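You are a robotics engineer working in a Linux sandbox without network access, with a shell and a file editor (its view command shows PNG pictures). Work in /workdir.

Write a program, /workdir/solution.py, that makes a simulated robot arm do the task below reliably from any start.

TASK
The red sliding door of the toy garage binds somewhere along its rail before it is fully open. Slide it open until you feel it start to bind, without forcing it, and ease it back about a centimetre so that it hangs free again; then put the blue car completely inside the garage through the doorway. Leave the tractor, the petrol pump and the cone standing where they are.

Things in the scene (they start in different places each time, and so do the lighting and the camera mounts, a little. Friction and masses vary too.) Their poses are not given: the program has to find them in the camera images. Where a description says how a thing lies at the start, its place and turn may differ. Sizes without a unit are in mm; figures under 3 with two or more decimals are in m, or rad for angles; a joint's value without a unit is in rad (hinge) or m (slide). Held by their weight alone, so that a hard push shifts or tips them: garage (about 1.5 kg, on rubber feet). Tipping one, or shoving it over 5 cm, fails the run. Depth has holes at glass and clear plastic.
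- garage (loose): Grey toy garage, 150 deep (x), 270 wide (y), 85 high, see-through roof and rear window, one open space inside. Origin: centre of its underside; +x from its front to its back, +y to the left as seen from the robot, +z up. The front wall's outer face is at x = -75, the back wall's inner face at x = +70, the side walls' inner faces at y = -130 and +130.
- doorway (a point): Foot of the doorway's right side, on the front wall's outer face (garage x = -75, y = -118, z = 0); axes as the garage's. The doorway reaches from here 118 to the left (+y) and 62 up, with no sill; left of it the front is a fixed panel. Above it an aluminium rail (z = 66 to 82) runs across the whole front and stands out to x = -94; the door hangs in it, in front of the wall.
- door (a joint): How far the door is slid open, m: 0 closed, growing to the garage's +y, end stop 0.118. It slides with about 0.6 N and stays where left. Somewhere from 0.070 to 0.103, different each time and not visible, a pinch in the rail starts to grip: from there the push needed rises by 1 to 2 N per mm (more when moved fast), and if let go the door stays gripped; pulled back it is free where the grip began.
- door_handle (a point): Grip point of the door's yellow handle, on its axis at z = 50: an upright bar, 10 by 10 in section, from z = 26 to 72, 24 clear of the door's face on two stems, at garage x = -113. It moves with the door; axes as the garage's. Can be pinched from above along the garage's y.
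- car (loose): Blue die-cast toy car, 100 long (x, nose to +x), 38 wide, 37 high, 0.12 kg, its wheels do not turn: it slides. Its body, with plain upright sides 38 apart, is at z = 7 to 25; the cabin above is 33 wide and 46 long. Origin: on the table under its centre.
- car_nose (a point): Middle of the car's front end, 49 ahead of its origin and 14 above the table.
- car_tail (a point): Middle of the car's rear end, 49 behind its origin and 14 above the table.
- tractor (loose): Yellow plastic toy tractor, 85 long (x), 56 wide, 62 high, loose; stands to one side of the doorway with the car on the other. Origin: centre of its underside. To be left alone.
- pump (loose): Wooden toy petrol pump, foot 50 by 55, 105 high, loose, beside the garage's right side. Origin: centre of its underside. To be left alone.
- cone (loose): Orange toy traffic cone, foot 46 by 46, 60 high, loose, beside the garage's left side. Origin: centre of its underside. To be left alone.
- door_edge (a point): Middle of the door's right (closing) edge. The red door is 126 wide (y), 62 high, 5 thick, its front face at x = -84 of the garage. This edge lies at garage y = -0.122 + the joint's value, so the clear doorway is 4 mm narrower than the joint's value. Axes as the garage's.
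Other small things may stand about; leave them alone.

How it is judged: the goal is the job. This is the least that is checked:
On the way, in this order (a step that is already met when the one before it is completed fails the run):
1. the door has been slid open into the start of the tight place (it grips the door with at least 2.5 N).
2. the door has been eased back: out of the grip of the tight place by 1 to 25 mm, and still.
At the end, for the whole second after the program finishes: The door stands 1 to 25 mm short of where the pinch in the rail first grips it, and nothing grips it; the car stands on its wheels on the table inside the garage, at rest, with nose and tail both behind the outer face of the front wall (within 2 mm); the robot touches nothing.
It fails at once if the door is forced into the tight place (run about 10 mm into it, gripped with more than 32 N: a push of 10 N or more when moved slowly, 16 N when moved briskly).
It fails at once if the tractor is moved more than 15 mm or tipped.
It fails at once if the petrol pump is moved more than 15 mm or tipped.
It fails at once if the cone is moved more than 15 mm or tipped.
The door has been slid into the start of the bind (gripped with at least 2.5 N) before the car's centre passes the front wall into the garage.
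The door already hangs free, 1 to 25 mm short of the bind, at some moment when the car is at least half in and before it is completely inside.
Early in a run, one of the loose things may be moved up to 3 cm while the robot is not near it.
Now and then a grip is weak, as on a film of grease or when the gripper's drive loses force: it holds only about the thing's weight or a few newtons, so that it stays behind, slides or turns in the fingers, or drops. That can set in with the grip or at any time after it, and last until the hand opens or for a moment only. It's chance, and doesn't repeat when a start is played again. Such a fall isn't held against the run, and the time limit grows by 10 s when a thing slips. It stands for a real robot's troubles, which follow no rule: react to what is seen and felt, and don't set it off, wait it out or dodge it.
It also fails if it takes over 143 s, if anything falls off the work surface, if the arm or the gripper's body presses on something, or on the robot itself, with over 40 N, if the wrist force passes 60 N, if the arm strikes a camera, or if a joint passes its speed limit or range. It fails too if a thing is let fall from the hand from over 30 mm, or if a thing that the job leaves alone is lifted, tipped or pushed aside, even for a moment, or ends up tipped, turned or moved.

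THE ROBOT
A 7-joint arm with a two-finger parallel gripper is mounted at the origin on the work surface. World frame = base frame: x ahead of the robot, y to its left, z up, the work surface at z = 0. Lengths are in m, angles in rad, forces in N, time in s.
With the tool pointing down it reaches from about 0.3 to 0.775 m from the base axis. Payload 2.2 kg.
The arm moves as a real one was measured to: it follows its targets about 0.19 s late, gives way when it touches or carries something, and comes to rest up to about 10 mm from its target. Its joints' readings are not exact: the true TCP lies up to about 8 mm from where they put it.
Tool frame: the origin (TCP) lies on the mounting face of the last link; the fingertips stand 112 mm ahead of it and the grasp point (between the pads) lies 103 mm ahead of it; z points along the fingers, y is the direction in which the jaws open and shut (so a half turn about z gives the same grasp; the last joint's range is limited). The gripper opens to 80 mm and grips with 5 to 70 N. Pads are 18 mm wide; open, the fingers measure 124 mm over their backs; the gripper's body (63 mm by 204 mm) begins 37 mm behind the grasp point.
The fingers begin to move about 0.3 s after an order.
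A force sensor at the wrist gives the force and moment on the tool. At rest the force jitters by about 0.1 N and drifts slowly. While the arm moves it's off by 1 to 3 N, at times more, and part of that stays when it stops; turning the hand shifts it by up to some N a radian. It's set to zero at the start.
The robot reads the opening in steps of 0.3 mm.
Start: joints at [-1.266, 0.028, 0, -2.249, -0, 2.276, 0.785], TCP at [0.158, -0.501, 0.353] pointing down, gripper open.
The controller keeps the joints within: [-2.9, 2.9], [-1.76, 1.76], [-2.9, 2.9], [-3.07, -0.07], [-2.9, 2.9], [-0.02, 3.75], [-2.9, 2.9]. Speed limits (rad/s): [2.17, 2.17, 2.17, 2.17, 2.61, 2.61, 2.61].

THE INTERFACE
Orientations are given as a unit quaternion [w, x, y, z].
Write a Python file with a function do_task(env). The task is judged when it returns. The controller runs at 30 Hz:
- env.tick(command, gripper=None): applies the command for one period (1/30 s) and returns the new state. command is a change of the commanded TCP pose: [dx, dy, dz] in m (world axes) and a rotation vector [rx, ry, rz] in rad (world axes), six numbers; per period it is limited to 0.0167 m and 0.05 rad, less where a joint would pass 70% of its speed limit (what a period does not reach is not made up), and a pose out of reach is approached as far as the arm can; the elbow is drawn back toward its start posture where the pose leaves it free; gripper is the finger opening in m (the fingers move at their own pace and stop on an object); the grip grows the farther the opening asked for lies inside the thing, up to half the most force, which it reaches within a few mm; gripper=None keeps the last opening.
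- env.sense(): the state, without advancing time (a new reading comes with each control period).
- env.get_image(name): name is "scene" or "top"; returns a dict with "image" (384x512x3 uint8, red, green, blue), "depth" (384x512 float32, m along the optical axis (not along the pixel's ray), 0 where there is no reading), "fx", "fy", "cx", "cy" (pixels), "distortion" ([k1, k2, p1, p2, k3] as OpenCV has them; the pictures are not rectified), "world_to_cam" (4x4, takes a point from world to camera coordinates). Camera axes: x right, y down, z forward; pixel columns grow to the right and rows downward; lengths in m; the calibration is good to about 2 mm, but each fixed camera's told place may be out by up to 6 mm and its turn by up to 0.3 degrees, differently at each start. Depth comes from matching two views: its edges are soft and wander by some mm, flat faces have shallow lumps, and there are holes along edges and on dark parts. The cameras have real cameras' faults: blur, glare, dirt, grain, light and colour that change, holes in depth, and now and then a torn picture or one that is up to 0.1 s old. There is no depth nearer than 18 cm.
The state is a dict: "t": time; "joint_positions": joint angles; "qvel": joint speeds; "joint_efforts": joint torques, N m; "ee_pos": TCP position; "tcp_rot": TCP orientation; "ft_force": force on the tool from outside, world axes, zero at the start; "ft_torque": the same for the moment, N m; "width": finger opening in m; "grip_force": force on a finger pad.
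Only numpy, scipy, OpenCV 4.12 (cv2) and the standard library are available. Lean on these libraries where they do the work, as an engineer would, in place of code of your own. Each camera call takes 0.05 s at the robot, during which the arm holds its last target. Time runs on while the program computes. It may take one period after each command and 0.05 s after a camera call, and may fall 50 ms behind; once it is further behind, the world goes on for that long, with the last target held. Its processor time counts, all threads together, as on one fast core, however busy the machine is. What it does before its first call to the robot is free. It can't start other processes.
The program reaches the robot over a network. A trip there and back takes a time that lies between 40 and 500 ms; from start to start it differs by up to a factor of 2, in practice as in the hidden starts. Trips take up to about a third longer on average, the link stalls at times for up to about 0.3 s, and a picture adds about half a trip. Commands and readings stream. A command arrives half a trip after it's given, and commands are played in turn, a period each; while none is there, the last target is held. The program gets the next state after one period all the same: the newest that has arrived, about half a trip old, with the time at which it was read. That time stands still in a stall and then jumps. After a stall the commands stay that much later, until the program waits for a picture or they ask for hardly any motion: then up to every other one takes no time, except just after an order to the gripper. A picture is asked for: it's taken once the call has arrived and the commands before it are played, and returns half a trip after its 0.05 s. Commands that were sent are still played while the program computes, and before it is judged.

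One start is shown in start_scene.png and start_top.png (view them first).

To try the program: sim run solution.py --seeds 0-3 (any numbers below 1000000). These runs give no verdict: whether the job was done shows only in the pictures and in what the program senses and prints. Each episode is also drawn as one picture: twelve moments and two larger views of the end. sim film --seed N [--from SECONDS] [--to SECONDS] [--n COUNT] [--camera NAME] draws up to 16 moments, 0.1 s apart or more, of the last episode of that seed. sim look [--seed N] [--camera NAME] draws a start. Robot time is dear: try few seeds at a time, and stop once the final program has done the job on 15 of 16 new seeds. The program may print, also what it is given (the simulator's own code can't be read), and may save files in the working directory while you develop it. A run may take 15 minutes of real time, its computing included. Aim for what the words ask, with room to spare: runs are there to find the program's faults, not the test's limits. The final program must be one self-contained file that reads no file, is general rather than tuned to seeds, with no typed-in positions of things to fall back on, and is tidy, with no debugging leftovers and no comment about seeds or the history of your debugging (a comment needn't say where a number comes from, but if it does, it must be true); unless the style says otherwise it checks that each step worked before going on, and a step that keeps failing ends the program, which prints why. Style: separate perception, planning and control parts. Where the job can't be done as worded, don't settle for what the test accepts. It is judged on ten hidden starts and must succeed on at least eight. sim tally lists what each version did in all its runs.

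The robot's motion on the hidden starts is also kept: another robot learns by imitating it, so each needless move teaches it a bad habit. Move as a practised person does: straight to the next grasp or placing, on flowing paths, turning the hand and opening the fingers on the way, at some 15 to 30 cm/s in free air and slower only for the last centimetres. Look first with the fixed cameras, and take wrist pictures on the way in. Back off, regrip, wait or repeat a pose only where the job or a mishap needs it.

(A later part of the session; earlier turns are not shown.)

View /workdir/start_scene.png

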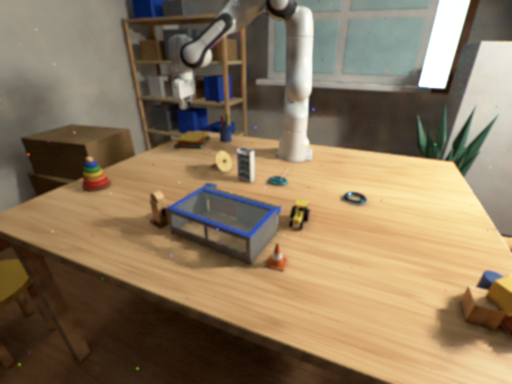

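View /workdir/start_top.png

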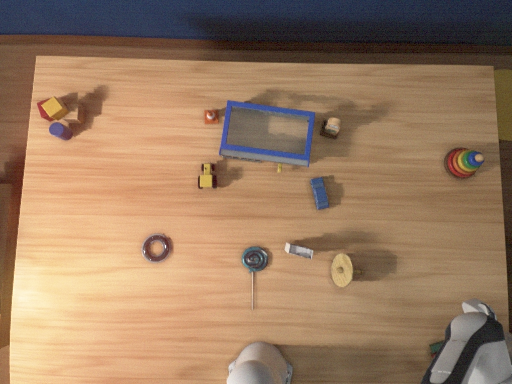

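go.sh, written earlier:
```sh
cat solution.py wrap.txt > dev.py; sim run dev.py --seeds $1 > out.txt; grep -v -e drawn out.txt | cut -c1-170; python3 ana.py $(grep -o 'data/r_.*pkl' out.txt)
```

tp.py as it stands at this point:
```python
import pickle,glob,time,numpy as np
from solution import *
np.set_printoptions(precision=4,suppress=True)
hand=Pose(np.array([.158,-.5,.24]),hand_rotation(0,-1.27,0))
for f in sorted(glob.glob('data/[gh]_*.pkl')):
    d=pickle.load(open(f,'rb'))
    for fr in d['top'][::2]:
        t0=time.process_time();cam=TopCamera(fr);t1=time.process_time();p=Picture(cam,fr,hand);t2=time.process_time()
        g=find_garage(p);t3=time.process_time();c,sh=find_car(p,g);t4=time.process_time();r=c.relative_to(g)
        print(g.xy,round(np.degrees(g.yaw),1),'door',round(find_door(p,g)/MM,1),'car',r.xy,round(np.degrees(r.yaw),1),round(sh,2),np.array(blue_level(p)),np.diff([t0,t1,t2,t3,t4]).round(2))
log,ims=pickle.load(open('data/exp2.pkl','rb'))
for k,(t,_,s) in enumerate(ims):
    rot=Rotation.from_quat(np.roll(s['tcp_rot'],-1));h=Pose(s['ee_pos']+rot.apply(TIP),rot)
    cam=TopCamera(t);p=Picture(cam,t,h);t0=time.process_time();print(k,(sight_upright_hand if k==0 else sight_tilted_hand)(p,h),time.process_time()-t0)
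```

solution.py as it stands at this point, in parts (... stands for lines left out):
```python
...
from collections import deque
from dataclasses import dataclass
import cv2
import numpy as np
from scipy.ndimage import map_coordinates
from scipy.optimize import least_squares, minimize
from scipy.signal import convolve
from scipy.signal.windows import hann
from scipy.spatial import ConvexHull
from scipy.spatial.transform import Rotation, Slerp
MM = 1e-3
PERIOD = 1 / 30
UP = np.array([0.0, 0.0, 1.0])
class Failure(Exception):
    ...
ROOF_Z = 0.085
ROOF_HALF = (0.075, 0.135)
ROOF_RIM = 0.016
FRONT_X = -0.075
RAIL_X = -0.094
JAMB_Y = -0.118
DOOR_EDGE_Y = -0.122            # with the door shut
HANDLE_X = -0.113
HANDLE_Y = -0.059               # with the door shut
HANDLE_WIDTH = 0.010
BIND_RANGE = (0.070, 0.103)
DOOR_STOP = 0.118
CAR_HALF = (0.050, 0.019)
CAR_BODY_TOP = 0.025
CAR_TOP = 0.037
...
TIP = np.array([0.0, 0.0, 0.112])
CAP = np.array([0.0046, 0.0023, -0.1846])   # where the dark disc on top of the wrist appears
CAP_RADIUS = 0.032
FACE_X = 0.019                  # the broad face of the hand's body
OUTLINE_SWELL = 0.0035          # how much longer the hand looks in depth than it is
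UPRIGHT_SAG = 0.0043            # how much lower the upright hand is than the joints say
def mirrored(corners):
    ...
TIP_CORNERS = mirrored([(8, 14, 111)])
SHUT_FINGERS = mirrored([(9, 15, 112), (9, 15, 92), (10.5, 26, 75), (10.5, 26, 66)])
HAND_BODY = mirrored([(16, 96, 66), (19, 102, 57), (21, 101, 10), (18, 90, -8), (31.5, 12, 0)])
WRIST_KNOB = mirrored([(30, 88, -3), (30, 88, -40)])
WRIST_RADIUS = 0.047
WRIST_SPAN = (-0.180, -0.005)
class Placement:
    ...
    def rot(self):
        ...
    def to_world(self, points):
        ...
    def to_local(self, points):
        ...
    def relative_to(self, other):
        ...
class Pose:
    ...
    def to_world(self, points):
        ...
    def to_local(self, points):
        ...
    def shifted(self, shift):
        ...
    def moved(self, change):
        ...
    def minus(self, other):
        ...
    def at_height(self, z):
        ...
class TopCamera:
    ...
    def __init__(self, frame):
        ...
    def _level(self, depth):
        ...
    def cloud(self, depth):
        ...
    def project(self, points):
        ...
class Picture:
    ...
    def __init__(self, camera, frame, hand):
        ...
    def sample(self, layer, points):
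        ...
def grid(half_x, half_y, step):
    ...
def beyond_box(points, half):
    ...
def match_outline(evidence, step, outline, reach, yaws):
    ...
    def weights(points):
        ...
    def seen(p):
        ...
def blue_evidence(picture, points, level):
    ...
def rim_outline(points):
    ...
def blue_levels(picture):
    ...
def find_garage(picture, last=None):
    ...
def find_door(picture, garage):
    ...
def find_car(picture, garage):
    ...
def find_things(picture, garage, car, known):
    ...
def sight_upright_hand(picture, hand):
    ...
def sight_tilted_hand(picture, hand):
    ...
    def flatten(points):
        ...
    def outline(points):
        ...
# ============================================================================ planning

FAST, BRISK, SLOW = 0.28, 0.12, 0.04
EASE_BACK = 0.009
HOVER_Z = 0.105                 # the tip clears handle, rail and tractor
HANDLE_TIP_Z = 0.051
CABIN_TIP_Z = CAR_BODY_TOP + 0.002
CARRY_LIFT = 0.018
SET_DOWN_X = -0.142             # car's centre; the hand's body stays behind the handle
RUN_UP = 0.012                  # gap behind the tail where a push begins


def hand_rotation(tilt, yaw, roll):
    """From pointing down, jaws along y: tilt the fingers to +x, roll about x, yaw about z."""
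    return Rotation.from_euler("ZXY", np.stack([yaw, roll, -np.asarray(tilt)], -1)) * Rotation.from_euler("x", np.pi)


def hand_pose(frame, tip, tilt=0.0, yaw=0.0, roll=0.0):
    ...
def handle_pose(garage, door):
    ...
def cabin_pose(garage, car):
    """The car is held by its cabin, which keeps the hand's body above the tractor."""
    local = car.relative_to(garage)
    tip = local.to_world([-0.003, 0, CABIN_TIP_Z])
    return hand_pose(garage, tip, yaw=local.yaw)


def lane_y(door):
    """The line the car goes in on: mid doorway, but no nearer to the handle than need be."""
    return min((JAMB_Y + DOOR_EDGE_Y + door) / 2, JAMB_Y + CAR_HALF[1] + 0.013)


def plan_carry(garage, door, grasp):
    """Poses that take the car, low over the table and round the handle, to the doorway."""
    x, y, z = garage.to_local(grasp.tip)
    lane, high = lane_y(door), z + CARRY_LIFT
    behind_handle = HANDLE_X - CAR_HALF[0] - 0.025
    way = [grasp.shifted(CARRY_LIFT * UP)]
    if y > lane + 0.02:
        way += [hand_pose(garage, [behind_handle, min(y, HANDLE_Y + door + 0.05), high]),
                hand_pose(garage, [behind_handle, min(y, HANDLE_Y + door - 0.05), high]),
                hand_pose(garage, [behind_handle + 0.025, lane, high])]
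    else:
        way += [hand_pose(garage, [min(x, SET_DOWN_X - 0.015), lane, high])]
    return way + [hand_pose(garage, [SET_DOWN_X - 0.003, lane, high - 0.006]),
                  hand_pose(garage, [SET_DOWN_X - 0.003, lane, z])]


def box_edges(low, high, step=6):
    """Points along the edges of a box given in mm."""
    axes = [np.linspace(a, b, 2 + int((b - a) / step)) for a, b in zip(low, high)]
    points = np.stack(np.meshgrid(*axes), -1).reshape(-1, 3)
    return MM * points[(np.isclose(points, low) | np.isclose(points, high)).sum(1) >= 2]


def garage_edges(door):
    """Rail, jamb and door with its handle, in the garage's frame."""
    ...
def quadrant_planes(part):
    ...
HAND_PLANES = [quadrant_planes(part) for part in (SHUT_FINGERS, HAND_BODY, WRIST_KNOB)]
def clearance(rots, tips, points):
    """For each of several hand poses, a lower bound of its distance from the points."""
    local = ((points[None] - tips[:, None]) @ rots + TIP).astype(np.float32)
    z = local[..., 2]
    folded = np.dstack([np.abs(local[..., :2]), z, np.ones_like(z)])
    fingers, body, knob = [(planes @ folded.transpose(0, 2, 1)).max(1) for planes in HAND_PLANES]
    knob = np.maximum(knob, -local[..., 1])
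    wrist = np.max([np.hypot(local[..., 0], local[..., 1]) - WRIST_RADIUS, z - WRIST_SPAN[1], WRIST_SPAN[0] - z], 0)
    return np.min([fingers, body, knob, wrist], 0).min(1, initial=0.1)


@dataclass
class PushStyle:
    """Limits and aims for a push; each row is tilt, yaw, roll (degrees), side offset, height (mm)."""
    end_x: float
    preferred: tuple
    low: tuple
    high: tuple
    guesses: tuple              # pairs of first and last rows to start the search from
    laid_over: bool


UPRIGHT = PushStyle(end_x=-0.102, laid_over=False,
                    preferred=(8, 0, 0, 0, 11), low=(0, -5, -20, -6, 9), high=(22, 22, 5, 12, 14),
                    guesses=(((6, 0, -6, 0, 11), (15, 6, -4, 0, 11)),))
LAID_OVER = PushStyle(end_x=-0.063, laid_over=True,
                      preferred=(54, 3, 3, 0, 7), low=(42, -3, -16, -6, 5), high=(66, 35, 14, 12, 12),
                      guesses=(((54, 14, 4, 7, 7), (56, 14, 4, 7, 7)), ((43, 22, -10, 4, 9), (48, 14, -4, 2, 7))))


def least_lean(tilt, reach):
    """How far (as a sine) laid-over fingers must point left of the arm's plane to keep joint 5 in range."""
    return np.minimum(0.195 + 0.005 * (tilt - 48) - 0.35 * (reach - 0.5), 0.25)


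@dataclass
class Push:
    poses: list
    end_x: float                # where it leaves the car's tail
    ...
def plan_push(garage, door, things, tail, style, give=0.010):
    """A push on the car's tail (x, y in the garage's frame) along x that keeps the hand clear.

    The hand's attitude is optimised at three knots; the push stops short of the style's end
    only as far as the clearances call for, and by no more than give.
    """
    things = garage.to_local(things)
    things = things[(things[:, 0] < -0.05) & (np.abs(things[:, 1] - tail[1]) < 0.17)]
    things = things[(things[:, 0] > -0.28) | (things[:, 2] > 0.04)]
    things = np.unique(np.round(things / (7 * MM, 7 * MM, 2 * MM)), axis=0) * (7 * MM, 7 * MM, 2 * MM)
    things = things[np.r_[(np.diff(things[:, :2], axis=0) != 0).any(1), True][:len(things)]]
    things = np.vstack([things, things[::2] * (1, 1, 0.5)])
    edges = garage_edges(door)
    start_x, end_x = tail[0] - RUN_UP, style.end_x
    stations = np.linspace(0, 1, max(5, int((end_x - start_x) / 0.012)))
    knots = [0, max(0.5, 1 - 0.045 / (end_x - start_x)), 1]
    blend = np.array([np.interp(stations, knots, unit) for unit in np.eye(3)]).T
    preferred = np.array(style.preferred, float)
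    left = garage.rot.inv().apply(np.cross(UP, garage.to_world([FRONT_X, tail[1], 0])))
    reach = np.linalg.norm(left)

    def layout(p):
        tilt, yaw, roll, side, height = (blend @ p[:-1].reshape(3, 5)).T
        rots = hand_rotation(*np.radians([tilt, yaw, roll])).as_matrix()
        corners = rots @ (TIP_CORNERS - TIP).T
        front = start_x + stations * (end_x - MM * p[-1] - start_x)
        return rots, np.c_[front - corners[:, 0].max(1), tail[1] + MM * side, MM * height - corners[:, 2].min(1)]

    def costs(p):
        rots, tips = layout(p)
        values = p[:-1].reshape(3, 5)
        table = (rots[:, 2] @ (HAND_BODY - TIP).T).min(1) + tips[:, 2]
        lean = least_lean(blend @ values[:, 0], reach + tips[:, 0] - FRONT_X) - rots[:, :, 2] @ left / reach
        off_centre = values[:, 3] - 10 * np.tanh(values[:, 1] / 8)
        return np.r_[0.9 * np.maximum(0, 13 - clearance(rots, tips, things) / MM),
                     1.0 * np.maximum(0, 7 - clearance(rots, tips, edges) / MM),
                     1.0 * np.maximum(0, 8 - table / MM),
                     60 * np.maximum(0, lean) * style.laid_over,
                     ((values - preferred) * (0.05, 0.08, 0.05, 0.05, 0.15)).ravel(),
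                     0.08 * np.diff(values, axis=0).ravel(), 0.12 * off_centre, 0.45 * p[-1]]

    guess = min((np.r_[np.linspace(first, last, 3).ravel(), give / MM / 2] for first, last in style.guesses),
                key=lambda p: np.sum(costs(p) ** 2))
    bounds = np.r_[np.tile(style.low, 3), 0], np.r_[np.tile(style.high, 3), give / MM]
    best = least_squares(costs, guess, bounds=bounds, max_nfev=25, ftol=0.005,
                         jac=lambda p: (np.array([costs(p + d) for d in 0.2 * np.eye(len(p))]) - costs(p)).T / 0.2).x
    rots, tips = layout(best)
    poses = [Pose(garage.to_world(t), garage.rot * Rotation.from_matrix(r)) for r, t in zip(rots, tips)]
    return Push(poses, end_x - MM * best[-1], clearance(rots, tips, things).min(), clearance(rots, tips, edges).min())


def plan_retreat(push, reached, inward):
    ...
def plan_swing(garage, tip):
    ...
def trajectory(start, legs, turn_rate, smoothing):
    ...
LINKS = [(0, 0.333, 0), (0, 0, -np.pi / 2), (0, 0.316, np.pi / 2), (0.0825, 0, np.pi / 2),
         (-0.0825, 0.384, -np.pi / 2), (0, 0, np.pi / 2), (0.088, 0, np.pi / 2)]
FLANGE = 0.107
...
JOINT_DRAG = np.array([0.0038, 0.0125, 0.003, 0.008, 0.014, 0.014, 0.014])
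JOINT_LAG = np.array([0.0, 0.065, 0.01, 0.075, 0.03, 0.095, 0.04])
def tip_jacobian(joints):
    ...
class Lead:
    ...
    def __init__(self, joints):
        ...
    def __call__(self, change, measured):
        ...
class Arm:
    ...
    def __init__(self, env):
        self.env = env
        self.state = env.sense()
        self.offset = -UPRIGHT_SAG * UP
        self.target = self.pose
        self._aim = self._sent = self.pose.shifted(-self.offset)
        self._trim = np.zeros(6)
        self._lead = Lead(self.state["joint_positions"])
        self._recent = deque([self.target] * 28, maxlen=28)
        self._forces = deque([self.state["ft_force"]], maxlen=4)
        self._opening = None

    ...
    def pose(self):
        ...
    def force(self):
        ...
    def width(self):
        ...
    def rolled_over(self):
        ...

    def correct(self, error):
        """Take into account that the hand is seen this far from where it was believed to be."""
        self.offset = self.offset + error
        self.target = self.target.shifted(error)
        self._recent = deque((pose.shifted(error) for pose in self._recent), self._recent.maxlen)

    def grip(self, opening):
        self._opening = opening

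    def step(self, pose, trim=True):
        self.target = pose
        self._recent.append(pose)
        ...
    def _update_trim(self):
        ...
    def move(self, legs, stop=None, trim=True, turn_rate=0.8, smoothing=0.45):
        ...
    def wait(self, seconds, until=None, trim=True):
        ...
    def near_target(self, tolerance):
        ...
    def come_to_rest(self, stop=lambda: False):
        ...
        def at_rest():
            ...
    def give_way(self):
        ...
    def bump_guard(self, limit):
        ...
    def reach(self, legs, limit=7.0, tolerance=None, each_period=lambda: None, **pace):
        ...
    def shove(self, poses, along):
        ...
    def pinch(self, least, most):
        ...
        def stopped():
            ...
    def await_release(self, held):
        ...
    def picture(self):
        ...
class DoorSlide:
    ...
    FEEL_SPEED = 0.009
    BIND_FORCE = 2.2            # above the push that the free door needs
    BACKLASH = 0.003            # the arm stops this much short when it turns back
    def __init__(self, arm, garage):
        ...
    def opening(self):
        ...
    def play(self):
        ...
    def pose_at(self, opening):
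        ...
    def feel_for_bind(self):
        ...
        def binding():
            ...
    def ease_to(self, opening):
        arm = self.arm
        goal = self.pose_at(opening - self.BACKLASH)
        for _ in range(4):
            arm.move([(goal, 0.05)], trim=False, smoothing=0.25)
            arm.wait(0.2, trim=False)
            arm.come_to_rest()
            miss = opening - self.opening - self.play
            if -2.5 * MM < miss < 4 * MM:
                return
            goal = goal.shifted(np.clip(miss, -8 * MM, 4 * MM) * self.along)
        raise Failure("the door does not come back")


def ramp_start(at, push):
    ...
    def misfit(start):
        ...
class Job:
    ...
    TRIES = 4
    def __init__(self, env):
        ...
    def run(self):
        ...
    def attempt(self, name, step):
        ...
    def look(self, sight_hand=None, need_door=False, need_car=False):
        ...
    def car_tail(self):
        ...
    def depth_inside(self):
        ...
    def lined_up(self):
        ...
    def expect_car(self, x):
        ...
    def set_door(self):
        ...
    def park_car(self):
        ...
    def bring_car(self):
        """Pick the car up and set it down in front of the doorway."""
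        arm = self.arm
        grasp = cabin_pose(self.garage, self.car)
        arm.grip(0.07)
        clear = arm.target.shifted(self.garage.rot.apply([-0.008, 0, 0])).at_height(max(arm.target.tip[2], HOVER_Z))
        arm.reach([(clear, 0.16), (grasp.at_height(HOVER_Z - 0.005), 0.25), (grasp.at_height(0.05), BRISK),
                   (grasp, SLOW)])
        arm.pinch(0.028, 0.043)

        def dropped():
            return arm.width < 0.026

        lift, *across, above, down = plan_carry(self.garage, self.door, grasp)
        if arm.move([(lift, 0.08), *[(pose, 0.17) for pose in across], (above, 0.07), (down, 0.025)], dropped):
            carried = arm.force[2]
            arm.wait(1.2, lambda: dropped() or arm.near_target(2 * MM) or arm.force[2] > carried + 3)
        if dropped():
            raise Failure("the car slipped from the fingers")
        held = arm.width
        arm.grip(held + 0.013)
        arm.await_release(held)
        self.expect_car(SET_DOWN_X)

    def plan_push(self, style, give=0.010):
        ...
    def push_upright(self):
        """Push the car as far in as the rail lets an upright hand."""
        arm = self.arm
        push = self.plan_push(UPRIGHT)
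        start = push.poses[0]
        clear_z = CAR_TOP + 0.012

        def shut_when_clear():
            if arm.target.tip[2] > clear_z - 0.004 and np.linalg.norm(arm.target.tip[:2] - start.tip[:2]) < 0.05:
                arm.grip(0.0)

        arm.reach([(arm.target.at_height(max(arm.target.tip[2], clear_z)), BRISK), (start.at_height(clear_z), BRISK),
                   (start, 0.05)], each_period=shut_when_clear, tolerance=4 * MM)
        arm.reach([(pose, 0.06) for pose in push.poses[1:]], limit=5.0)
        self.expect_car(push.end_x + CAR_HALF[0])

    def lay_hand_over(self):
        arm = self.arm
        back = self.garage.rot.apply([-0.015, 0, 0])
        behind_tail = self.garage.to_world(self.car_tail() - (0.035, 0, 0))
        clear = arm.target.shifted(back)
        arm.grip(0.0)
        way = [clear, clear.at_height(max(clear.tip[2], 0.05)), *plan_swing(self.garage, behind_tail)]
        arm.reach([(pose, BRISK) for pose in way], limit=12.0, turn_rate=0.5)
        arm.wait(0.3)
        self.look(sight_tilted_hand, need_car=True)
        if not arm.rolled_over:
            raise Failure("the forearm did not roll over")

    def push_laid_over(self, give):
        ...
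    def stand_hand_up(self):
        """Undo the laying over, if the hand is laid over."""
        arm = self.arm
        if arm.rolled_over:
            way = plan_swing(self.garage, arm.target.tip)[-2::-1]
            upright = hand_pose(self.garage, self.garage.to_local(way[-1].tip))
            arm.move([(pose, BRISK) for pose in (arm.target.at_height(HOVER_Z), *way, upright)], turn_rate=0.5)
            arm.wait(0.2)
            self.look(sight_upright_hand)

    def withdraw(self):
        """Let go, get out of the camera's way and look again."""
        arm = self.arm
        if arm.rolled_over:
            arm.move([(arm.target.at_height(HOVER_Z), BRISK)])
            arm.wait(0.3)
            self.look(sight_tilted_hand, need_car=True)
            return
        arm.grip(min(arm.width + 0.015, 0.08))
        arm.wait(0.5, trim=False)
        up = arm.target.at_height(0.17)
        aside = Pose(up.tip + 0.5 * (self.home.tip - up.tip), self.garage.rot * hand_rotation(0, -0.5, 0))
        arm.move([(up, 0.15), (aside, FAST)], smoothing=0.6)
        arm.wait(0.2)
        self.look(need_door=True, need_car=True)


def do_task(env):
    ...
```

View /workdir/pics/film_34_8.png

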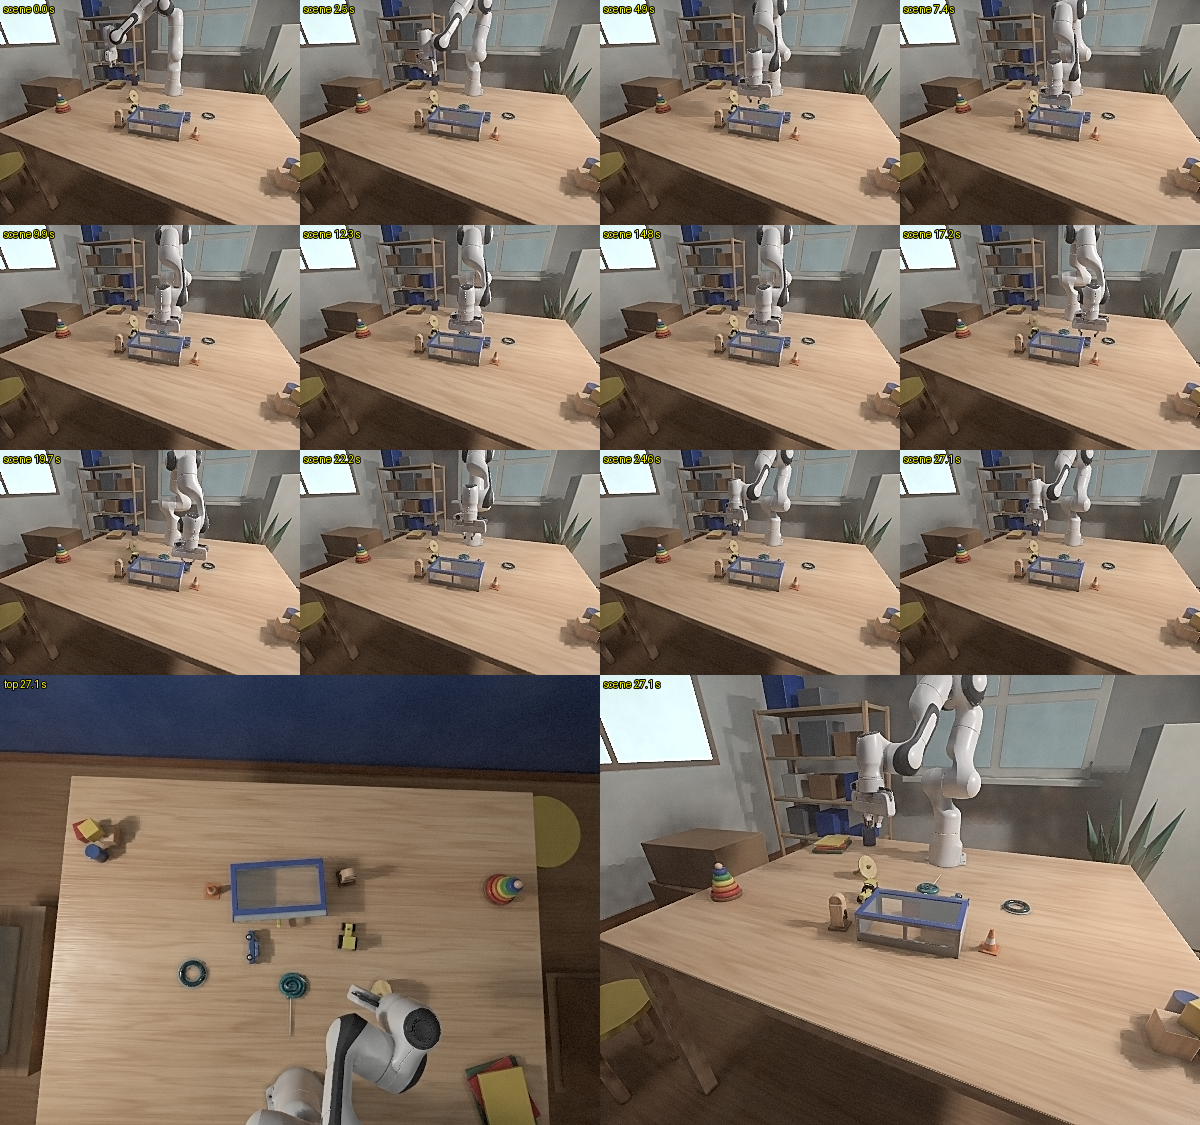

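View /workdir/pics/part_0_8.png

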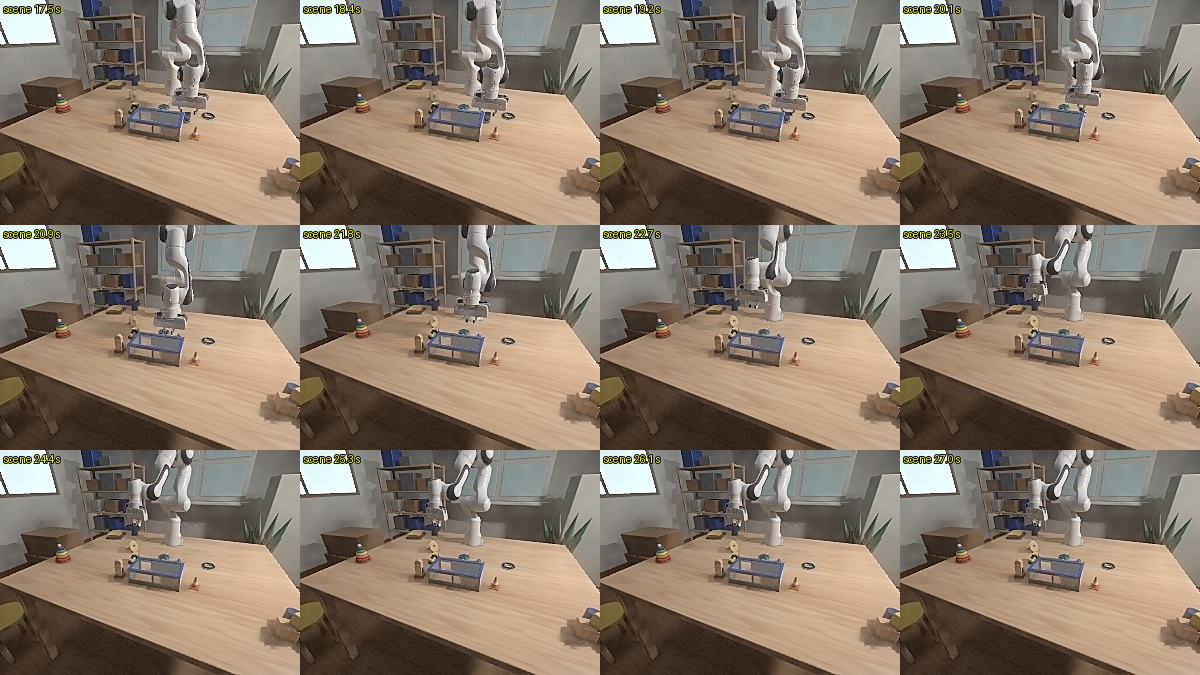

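```bash
cd /workdir; python3 - <<'E'
s=open('solution.py').read()
a=s.index("def plan_carry");b=s.index("def box_edges")
s=s[:a]+'''def plan_carry(garage, door, grasp):
    """Legs that take the car, low over the table and round the handle, to the doorway.

    The fingers are above the height of the car's roof whenever they travel sideways, so
    that they cannot roll it over should it slip from them.
    """
    x, y, z = garage.to_local(grasp.tip)
    lane, high, end = lane_y(door), z + CARRY_LIFT, SET_DOWN_X + GRASP_X
    behind_handle = HANDLE_X - CAR_HALF[0] - 0.027
    if y > lane + 0.02:
        across = [(behind_handle, min(y, HANDLE_Y + door + 0.05)), (behind_handle, min(y, HANDLE_Y + door - 0.04))]
    else:
        across = [(min(x, end - 0.01), (y + lane) / 2)]
    return [(grasp.shifted((CARRY_LIFT - 0.005) * UP), 0.07), (grasp.shifted(CARRY_LIFT * UP), 0.02),
            *[(hand_pose(garage, [*place, high]), 0.17) for place in across],
            (hand_pose(garage, [end, lane, high]), 0.15), (hand_pose(garage, [end, lane, high - 0.005]), 0.025),
            (hand_pose(garage, [end, lane, z]), 0.035)]


'''+s[b:]
s=s.replace("CARRY_LIFT = 0.018","GRASP_X = -0.003                # on the car, from its centre\nCARRY_LIFT = 0.024")
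s=s.replace("local.to_world([-0.003, 0, CABIN_TIP_Z])","local.to_world([GRASP_X, 0, CABIN_TIP_Z])")
s=s.replace('''        lift, *across, above, down = plan_carry(self.garage, self.door, grasp)
        if arm.move([(lift, 0.08), *[(pose, 0.17) for pose in across], (above, 0.07), (down, 0.025)], dropped):
''','''        if arm.move(plan_carry(self.garage, self.door, grasp), dropped, smoothing=0.4):
''')
s=s.replace("RUN_UP = 0.012                  # gap behind the tail where a push begins\n","")
s=s.replace("    end_x: float\n    preferred","    run_up: float               # gap behind the tail where the push begins\n    end_x: float\n    preferred")
s=s.replace("PushStyle(end_x=-0.102,","PushStyle(run_up=0.014, end_x=-0.103,").replace("PushStyle(end_x=-0.063,","PushStyle(run_up=0.009, end_x=-0.063,")
s=s.replace("start_x, end_x = tail[0] - RUN_UP, style.end_x","start_x, end_x = min(tail[0], UPRIGHT.end_x) - style.run_up, style.end_x")
s=s.replace("0.08 * np.diff(values, axis=0).ravel(), 0.12 * off_centre,","(np.diff(values, axis=0) * (0.08, 0.1, 0.08, 0.3, 0.08)).ravel(),\n                     0.12 * off_centre * style.laid_over,")
s=s.replace("high=(22, 22, 5, 12, 14)","high=(18, 22, 5, 8, 14)")
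s=s.replace("(pose, 0.06) for pose in push.poses[1:]], limit=5.0","(pose, 0.055) for pose in push.poses[1:]], limit=5.0")
s=s.replace('''        arm.wait(0.3)
        self.look(sight_tilted_hand, need_car=True)
        if not arm.rolled_over:
            raise Failure("the forearm did not roll over")
''','''        arm.wait(0.3)
        if not arm.rolled_over:
            raise Failure("the forearm did not roll over")
        self.look(sight_tilted_hand, need_car=True)
''')
s=s.replace('''        if arm.rolled_over:
            arm.move([(arm.target.at_height(HOVER_Z), BRISK)])
''','''        arm.come_to_rest()
        arm.start_afresh()
        if arm.rolled_over:
            x, y, z = self.garage.to_local(arm.target.tip)
            back = Pose(self.garage.to_world([min(x, UPRIGHT.end_x - 0.025), y, z + 0.005]), arm.target.rot)
            view = plan_swing(self.garage, back.tip - self.garage.rot.apply([0.012, 0, 0]))[-1]
            arm.move([(back, SLOW), (back.at_height(view.tip[2]), BRISK), (view, BRISK)], turn_rate=0.4)
''')
s=s.replace('''    def grip(self, opening):''','''    def start_afresh(self):
        """If orders were lost at a joint's limit, carry on from where the resting hand is."""
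        error = self.target.minus(self.pose)
        if np.linalg.norm(error[:3]) > 0.012 or np.linalg.norm(error[3:]) > 0.06:
            self._adopt_pose()

    def _adopt_pose(self):
        self.target = self.pose
        self._aim = self._sent = self.pose.shifted(-self.offset)
        self._trim = np.zeros(6)
        self._lead = Lead(self.state["joint_positions"])
        self._recent = deque([self.target] * 28, maxlen=28)

    def grip(self, opening):''')
s=s.replace('''        self.offset = -UPRIGHT_SAG * UP
        self.target = self.pose
        self._aim = self._sent = self.pose.shifted(-self.offset)
        self._trim = np.zeros(6)
        self._lead = Lead(self.state["joint_positions"])
        self._recent = deque([self.target] * 28, maxlen=28)
''','''        self.offset = -UPRIGHT_SAG * UP
        self._adopt_pose()
''')
open('solution.py','w').write(s)
E
cp data/r_215544343.pkl data/side.pkl
cat > tq2.py <<'E'
import pickle,glob,time,numpy as np,sys
from solution import *
np.set_printoptions(precision=2,suppress=True,linewidth=200)
hand=Pose(np.array([.158,-.5,.24]),hand_rotation(0,-1.27,0))
def ang(g,p): return [(np.degrees((g.rot.inv()*x.rot*Rotation.from_euler("x",np.pi)).as_euler("ZXY"))[[2,0,1]]*[-1,1,1]).round().astype(int).tolist()+[round(g.to_local(x.tip)[1]/MM)] for x in (p.poses[0],p.poses[-1])]
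def show(g,p): return 'end %.0f thing %.0f gar %.0f %s'%(p.end_x/MM,p.thing_gap/MM,p.garage_gap/MM,ang(g,p))
F=sorted(glob.glob('data/[gh]_*.pkl'))
for i in (0,1,5,6,7,8,9,10,12,14,15,16,17,19):
    fr=pickle.load(open(F[i],'rb'))['top'][0]
    cam=TopCamera(fr);p=Picture(cam,fr,hand);g=find_garage(p);c,_=find_car(p,g);th=find_things(p,g,c,np.empty((0,3)));d=g.to_world([-.075,-.09,0])
    for q in(.061,.085):
        u=plan_push(g,q,th,np.array([-.192,lane_y(q)]),UPRIGHT);a=plan_push(g,q,th,np.array([u.end_x,lane_y(q)]),LAID_OVER)
        print(i,q,round(np.degrees(g.yaw-np.arctan2(d[1],d[0]))),show(g,u),'|',show(g,a))
E
OMP_NUM_THREADS=1 python3 tq2.py; python3 - <<'E'
import pickle,cv2,numpy as np
L=pickle.load(open('/workdir/data/side.pkl','rb'))
cv2.imwrite('/workdir/v.png',np.hstack([cv2.resize(L['pics'][k][0]['image'][195:265,180:250,::-1],None,fx=9,fy=9,interpolation=cv2.INTER_CUBIC) for k in(0,-1)]))
E
```

View /workdir/v.png

```text
0 0.061 -11 end -104 thing 100 gar 7 [[11, 3, -1, -91], [16, 9, -1, -91]] | end -65 thing 100 gar 7 [[49, 19, 8, -82], [57, 20, 8, -83]]
0 0.085 -11 end -103 thing 100 gar 7 [[10, 1, 0, -87], [10, 1, 1, -88]] | end -64 thing 100 gar 7 [[49, 15, 13, -78], [57, 18, 11, -78]]
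1 0.061 0 end -104 thing 100 gar 7 [[11, 3, -1, -91], [16, 9, -1, -91]] | end -65 thing 100 gar 7 [[54, 13, 4, -83], [56, 15, 3, -84]]
1 0.085 0 end -103 thing 100 gar 7 [[10, 1, 0, -87], [10, 1, 1, -88]] | end -63 thing 100 gar 7 [[51, 9, 8, -79], [53, 8, 9, -79]]
5 0.061 16 end -104 thing 13 gar 7 [[9, 3, -7, -88], [17, 9, -7, -88]] | end -69 thing 9 gar 1 [[43, 21, -10, -86], [49, 12, -3, -88]]
5 0.085 16 end -105 thing 13 gar 7 [[9, 1, -5, -85], [16, 8, -8, -85]] | end -69 thing 12 gar 5 [[44, 18, -10, -82], [50, 4, -5, -87]]
6 0.061 -5 end -104 thing 13 gar 7 [[5, -1, -9, -87], [17, 9, -7, -87]] | end -70 thing 11 gar 3 [[45, 25, -8, -85], [46, 13, 3, -89]]
6 0.085 -5 end -104 thing 13 gar 7 [[5, -2, -9, -83], [18, 7, -4, -83]] | end -72 thing 11 gar 3 [[42, 22, -4, -80], [43, 9, 6, -83]]
7 0.061 16 end -105 thing 13 gar 7 [[8, 2, -6, -88], [18, 8, -11, -88]] | end -71 thing 9 gar 1 [[43, 23, -11, -85], [49, 11, -7, -89]]
7 0.085 16 end -104 thing 13 gar 7 [[10, 0, -4, -83], [17, 8, -13, -82]] | end -71 thing 12 gar 3 [[43, 18, -12, -82], [49, 5, -8, -87]]
8 0.061 16 end -104 thing 13 gar 7 [[8, 2, -8, -86], [18, 9, -12, -87]] | end -71 thing 11 gar 1 [[42, 25, -14, -83], [50, 10, -10, -88]]
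8 0.085 16 end -104 thing 13 gar 7 [[8, 1, -8, -85], [15, 9, -11, -85]] | end -70 thing 13 gar 2 [[43, 25, -13, -80], [49, 5, -11, -88]]
9 0.061 10 end -104 thing 13 gar 7 [[9, 0, -8, -87], [18, 9, -10, -87]] | end -70 thing 10 gar 1 [[43, 18, -13, -84], [49, 11, -7, -89]]
9 0.085 10 end -103 thing 13 gar 7 [[9, 1, -7, -84], [18, 7, -9, -84]] | end -72 thing 11 gar 3 [[42, 17, -12, -81], [43, 6, -2, -85]]
10 0.061 10 end -104 thing 13 gar 7 [[12, 2, -10, -84], [18, 9, -14, -84]] | end -70 thing 9 gar -0 [[43, 24, -12, -84], [48, 10, -7, -88]]
10 0.085 10 end -105 thing 13 gar 7 [[7, 1, -7, -84], [16, 8, -11, -83]] | end -71 thing 10 gar 3 [[43, 24, -12, -81], [50, 7, -8, -87]]
12 0.061 -2 end -104 thing 13 gar 7 [[10, 2, -7, -89], [18, 9, -10, -89]] | end -72 thing 9 gar 1 [[43, 26, -10, -86], [46, 17, -3, -93]]
12 0.085 -2 end -104 thing 13 gar 7 [[7, 1, -6, -84], [17, 7, -9, -84]] | end -73 thing 9 gar 1 [[42, 25, -9, -82], [45, 16, -2, -89]]
14 0.061 13 end -105 thing 13 gar 7 [[6, 2, -9, -87], [16, 9, -9, -87]] | end -70 thing 10 gar 1 [[43, 24, -12, -84], [48, 11, -6, -89]]
14 0.085 13 end -104 thing 13 gar 7 [[8, 2, -8, -84], [15, 9, -10, -84]] | end -70 thing 10 gar 2 [[43, 21, -12, -80], [52, 7, -8, -85]]
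15 0.061 -17 end -104 thing 13 gar 7 [[8, 2, -5, -88], [16, 10, -7, -89]] | end -73 thing 8 gar 1 [[42, 34, -5, -87], [48, 29, 0, -95]]
15 0.085 -17 end -103 thing 13 gar 7 [[11, 2, -6, -84], [17, 8, -8, -84]] | end -73 thing 8 gar 0 [[42, 34, -4, -84], [48, 29, 0, -92]]
16 0.061 0 end -104 thing 13 gar 7 [[12, 2, -8, -90], [18, 9, -13, -91]] | end -73 thing 9 gar 1 [[42, 27, -13, -86], [46, 16, -5, -92]]
16 0.085 0 end -104 thing 13 gar 7 [[8, 2, -7, -84], [17, 8, -11, -84]] | end -73 thing 8 gar 2 [[43, 26, -12, -80], [49, 14, -5, -87]]
17 0.061 3 end -104 thing 13 gar 7 [[9, 1, -7, -88], [16, 10, -8, -88]] | end -72 thing 11 gar 3 [[43, 19, -9, -87], [48, 14, -5, -92]]
17 0.085 3 end -104 thing 13 gar 7 [[10, 1, -6, -84], [18, 8, -6, -84]] | end -73 thing 10 gar 3 [[43, 19, -9, -84], [46, 12, -4, -89]]
19 0.061 -10 end -104 thing 13 gar 7 [[9, 2, -7, -89], [17, 9, -11, -89]] | end -73 thing 8 gar 0 [[42, 32, -10, -81], [43, 19, 0, -93]]
19 0.085 -10 end -105 thing 13 gar 7 [[6, 1, -6, -84], [15, 8, -10, -83]] | end -73 thing 7 gar 0 [[42, 32, -9, -78], [45, 20, 0, -90]]
```

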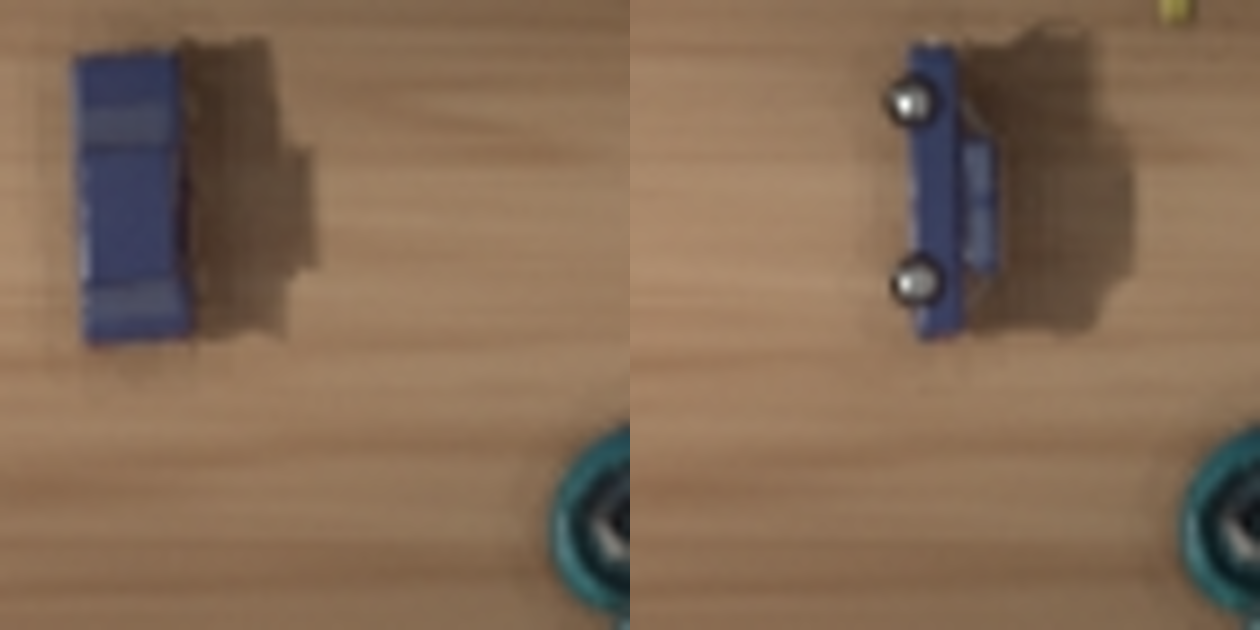

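```bash
cd /workdir; sed -i 's/np.minimum(0.195 + 0.005 \* (tilt - 48) - 0.35 \* (reach - 0.5), 0.25)/np.minimum(0.17 + 0.007 * (tilt - 48) - 0.35 * (reach - 0.5), 0.24)/' solution.py; sh go.sh 20-25
```

```text
seed 20: ran (57.87 s, 0.52 s of it while the program computed)
  peaks (forces smoothed over 0.04 s; joint_speed as a share of its limit): {'wrist_N': 6.38, 'joint_speed': 0.57}
  printed:
    t0.3 look gar [700.  -14.2] 0.0 off [ 0.   0.  -4.3] car [-164.4 -186.9] -1.6 door 7.8 bind None q5 -0.00
    t4.1 look gar [700.  -14.3] 0.1 off [-4.   3.  -6.2] car [-164.5 -186.7] -1.7 door 7.8 bind None q5 -0.17
    t13.6 look gar [700.  -14.3] 0.1 off [-4.   3.  -6.2] car [-164.3 -186. ] -0.1 door 61.1 bind 71.7 q5 -0.02
    Trouble parking the car: the car slipped from the fingers.
    t22.6 look gar [699.9 -14.4] 0.0 off [-4.   3.  -6.2] car [-163.8 -183.9] -0.1 door 60.5 bind 71.7 q5 -0.00
    Trouble parking the car: the car slipped from the fingers.
    t31.4 look gar [699.9 -14.4] 0.0 off [-4.   3.  -6.2] car [-163.8 -182.9] -1.3 door 60.4 bind 71.7 q5 -0.00
       plan end -104 thing 34 gar 7 [[11, 3, -1], [16, 9, -1]] [-114.  -91.   12.]
    t48.0 look gar [699.9 -14.6] 0.1 off [-2.   3.5 -7.6] car [-56.1 -77.8] 8.0 door 61.0 bind 71.7 q5 2.49
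       plan end -66 thing 13 gar 6 [[53, 11, 2], [55, 15, 6]] [-73. -83.  14.]
    t56.3 look gar [699.9 -14.6] 0.0 off [-2.   3.5 -7.6] car [-17.  -73.4] 17.8 door 60.5 bind 71.7 q5 2.37
    Done: the door binds at 72 mm and stands at 61 mm; the car is 5 mm behind the front wall's face.
    /workdir/data/r_215785609.pkl
seed 21: ran (65.78 s, 0.62 s of it while the program computed)
  peaks (forces smoothed over 0.04 s; joint_speed as a share of its limit): {'wrist_N': 5.45, 'joint_speed': 0.5}
  printed:
    t0.5 look gar [695.2  83.3] -9.6 off [ 0.   0.  -4.3] car [-164.3  169.3] 6.8 door 16.0 bind None q5 -0.00
    t5.0 look gar [695.5  83.4] -9.5 off [-4.7  2.  -6.4] car [-164.2  169.4] 6.8 door 16.0 bind None q5 -0.19
    t17.9 look gar [695.4  83.4] -9.7 off [-4.7  2.  -6.4] car [-164.7  168.9] 7.0 door 94.4 bind 104.1 q5 -0.01
       plan end -104 thing 13 gar 7 [[8, 0, -8], [16, 2, -6]] [-111.  -85.   15.]
    t36.6 look gar [695.2  83.3] -9.7 off [-2.7  4.2 -3.6] car [-52.5 -78.7] 3.3 door 93.2 bind 104.1 q5 2.53
       plan end -73 thing 9 gar 1 [[42, 27, -6], [42, 15, 3]] [-82. -88.  10.]
    t46.5 look gar [695.2  83.4] -9.6 off [-2.7  4.2 -3.6] car [-26.  -74.9] 17.8 door 94.0 bind 104.1 q5 2.48
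       plan end -67 thing 9 gar -1 [[42, 29, -9], [46, 18, 1]] [-76. -96.  10.]
    t55.2 look gar [695.3  83.4] -9.6 off [-2.7  4.2 -3.6] car [-22.5 -74.6] 21.3 door 93.8 bind 104.1 q5 2.51
       plan end -64 thing 8 gar -2 [[42, 28, -9], [47, 17, 2]] [-73. -97.  11.]
    t64.1 look gar [695.3  83.4] -9.6 off [-2.7  4.2 -3.6] car [-20.5 -74.6] 23.7 door 93.6 bind 104.1 q5 2.54
    Done: the door binds at 104 mm and stands at 94 mm; the car is 1 mm behind the front wall's face.
    /workdir/data/r_215782105.pkl
seed 22: ran (46.27 s, 0.42 s of it while the program computed)
  peaks (forces smoothed over 0.04 s; joint_speed as a share of its limit): {'wrist_N': 5.55, 'joint_speed': 0.47}
  printed:
    t0.4 look gar [652.   19.5] 3.2 off [ 0.   0.  -4.3] car [-147.8 -186.7] 1.8 door 14.6 bind None q5 -0.00
    t4.3 look gar [652.2  19.5] 3.3 off [-9.  -2.1 -6. ] car [-148.  -187.9] 0.2 door 14.6 bind None q5 -0.16
    t17.2 look gar [652.   21.1] 2.7 off [-9.  -2.1 -6. ] car [-145.8 -189.9] 2.6 door 90.8 bind 103.4 q5 -0.02
       plan end -103 thing 23 gar 7 [[9, 0, 0], [10, 0, 0]] [-111.  -86.   11.]
    t34.2 look gar [651.7  20.8] 2.8 off [-5.3  0.4 -2.1] car [-56.4 -77. ] 1.3 door 90.8 bind 103.4 q5 2.53
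       plan end -63 thing 13 gar 7 [[43, 5, 1], [53, 5, 5]] [-69. -74.  13.]
    t44.7 look gar [651.5  21. ] 2.7 off [-5.3  0.4 -2.1] car [-10.1 -81.3] 1.7 door 89.9 bind 103.4 q5 2.45
    Done: the door binds at 103 mm and stands at 90 mm; the car is 14 mm behind the front wall's face.
    /workdir/data/r_215756889.pkl
seed 23: ran (56.09 s, 0.59 s of it while the program computed)
  peaks (forces smoothed over 0.04 s; joint_speed as a share of its limit): {'wrist_N': 8.4, 'joint_speed': 0.53}
  printed:
    t0.5 look gar [579.1 101.7] -9.0 off [ 0.   0.  -4.3] car [-158.2  160.9] -1.8 door 18.2 bind None q5 -0.00
    t4.7 look gar [579.6 101.8] -9.1 off [-4.8 -2.4 -5. ] car [-159.3  160.8] -1.8 door 18.2 bind None q5 -0.14
    t17.5 look gar [579.3 101.7] -9.1 off [-4.8 -2.4 -5. ] car [-159.1  160.8] -1.8 door 91.5 bind 100.7 q5 -0.02
       plan end -105 thing 13 gar 6 [[6, -1, -8], [13, 8, -7]] [-114.  -84.   14.]
    t35.6 look gar [579.1 101.8] -9.2 off [-2.9 -3.2 -1.4] car [-56.3 -80.7] 6.0 door 89.2 bind 100.7 q5 2.57
       plan end -73 thing 11 gar 3 [[42, 29, -3], [47, 23, 3]] [-83. -92.  11.]
    t45.5 look gar [579.  101.9] -9.2 off [-2.9 -3.2 -1.4] car [-26.7 -75.5] 20.1 door 89.5 bind 100.7 q5 2.74
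       plan end -67 thing 9 gar 1 [[42, 29, -5], [51, 24, 2]] [-76. -94.  12.]
    t54.5 look gar [578.9 101.9] -9.2 off [-2.9 -3.2 -1.4] car [-20.  -75.2] 23.2 door 87.7 bind 100.7 q5 2.75
    Done: the door binds at 101 mm and stands at 88 mm; the car is 2 mm behind the front wall's face.
    /workdir/data/r_215769080.pkl
seed 24: ran (47.74 s, 0.51 s of it while the program computed)
  peaks (forces smoothed over 0.04 s; joint_speed as a share of its limit): {'wrist_N': 5.92, 'joint_speed': 0.47}
  printed:
    t0.5 look gar [662. -24.] 0.0 off [ 0.   0.  -4.3] car [-150.8  161.3] 12.8 door 11.4 bind None q5 -0.00
    t4.4 look gar [662.1 -24. ] 0.1 off [-8.4  7.  -6. ] car [-150.7  161.4] 12.4 door 11.4 bind None q5 -0.16
    t16.2 look gar [663.1 -21.8] -0.6 off [-8.4  7.  -6. ] car [-153.4  157.5] 13.0 door 77.7 bind 88.6 q5 -0.01
       plan end -104 thing 13 gar 7 [[7, 1, -7], [15, 9, -10]] [-113.  -83.   15.]
    t35.9 look gar [662.9 -21.6] -0.7 off [-2.4  7.5 -4.2] car [-54.6 -75.2] 4.0 door 73.3 bind 88.6 q5 2.53
       plan end -70 thing 11 gar 1 [[42, 18, -13], [53, 10, -11]] [-77. -75.  16.]
    t46.2 look gar [662.9 -21.6] -0.1 off [-2.4  7.5 -4.2] car [-22.2 -77.7] 2.7 door 73.6 bind 88.6 q5 2.47
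    Done: the door binds at 89 mm and stands at 74 mm; the car is 2 mm behind the front wall's face.
    /workdir/data/r_215816788.pkl
seed 25: ran (42.38 s, 0.53 s of it while the program computed)
  peaks (forces smoothed over 0.04 s; joint_speed as a share of its limit): {'wrist_N': 8.03, 'joint_speed': 0.56}
  printed:
    t0.4 look gar [693.6 -72.5] -3.0 off [ 0.   0.  -4.3] car [-150.6  177.5] -10.9 door -0.7 bind None q5 0.00
    t4.2 look gar [694.2 -72.3] -2.9 off [-7.   3.  -5.8] car [-151.1  177.4] -11.3 door -0.7 bind None q5 -0.16
    t14.6 look gar [694.1 -72.5] -2.9 off [-7.   3.  -5.8] car [-150.7  178.5] -10.3 door 64.5 bind 75.2 q5 -0.02
       plan end -104 thing 13 gar 7 [[9, 2, -7], [18, 9, -7]] [-113.  -85.   15.]
    t33.0 look gar [693.7 -72.5] -3.0 off [-4.6  5.4 -6.1] car [-53.6 -78.1] 6.7 door 68.3 bind 75.2 q5 2.51
       plan end -70 thing 9 gar 2 [[43, 15, -12], [54, 9, -10]] [-76. -83.  15.]
    t40.8 look gar [693.7 -72.6] -3.0 off [-4.6  5.4 -6.1] car [-20.6 -76.8] 5.7 door 65.9 bind 75.2 q5 2.38
    Done: the door binds at 75 mm and stands at 66 mm; the car is 3 mm behind the front wall's face.
    /workdir/data/r_215823455.pkl
6 run
215785609.pkl T 56 things 13@50.3 garage 5@54.5 table 7@50.3 q5max 2.49 q7min -2.05 q4min -2.49 q3 0.65 F 11.9@37.5
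215782105.pkl T 63 things 5@42.9 garage -1@61.5 table 4@53.1 q5max 2.69 q7min -2.10 q4min -2.60 q3 0.74 F 5.5@16.1
215756889.pkl T 44 things 7@33.6 garage 4@40.3 table 6@42.0 q5max 2.60 q7min -2.08 q4min -2.62 q3 0.45 F 8.5@23.8
215769080.pkl T 54 things 7@52.3 garage -2@52.0 table 2@52.4 q5max 2.82 q7min -2.25 q4min -2.81 q3 0.54 F 8.3@25.5
215816788.pkl T 45 things 9@36.4 garage -2@43.1 table 9@42.5 q5max 2.75 q7min -2.24 q4min -2.57 q3 0.49 F 6.1@13.6
215823455.pkl T 40 things 5@32.4 garage 2@38.2 table 6@38.6 q5max 2.66 q7min -2.11 q4min -2.47 q3 0.61 F 8.2@38.4
```

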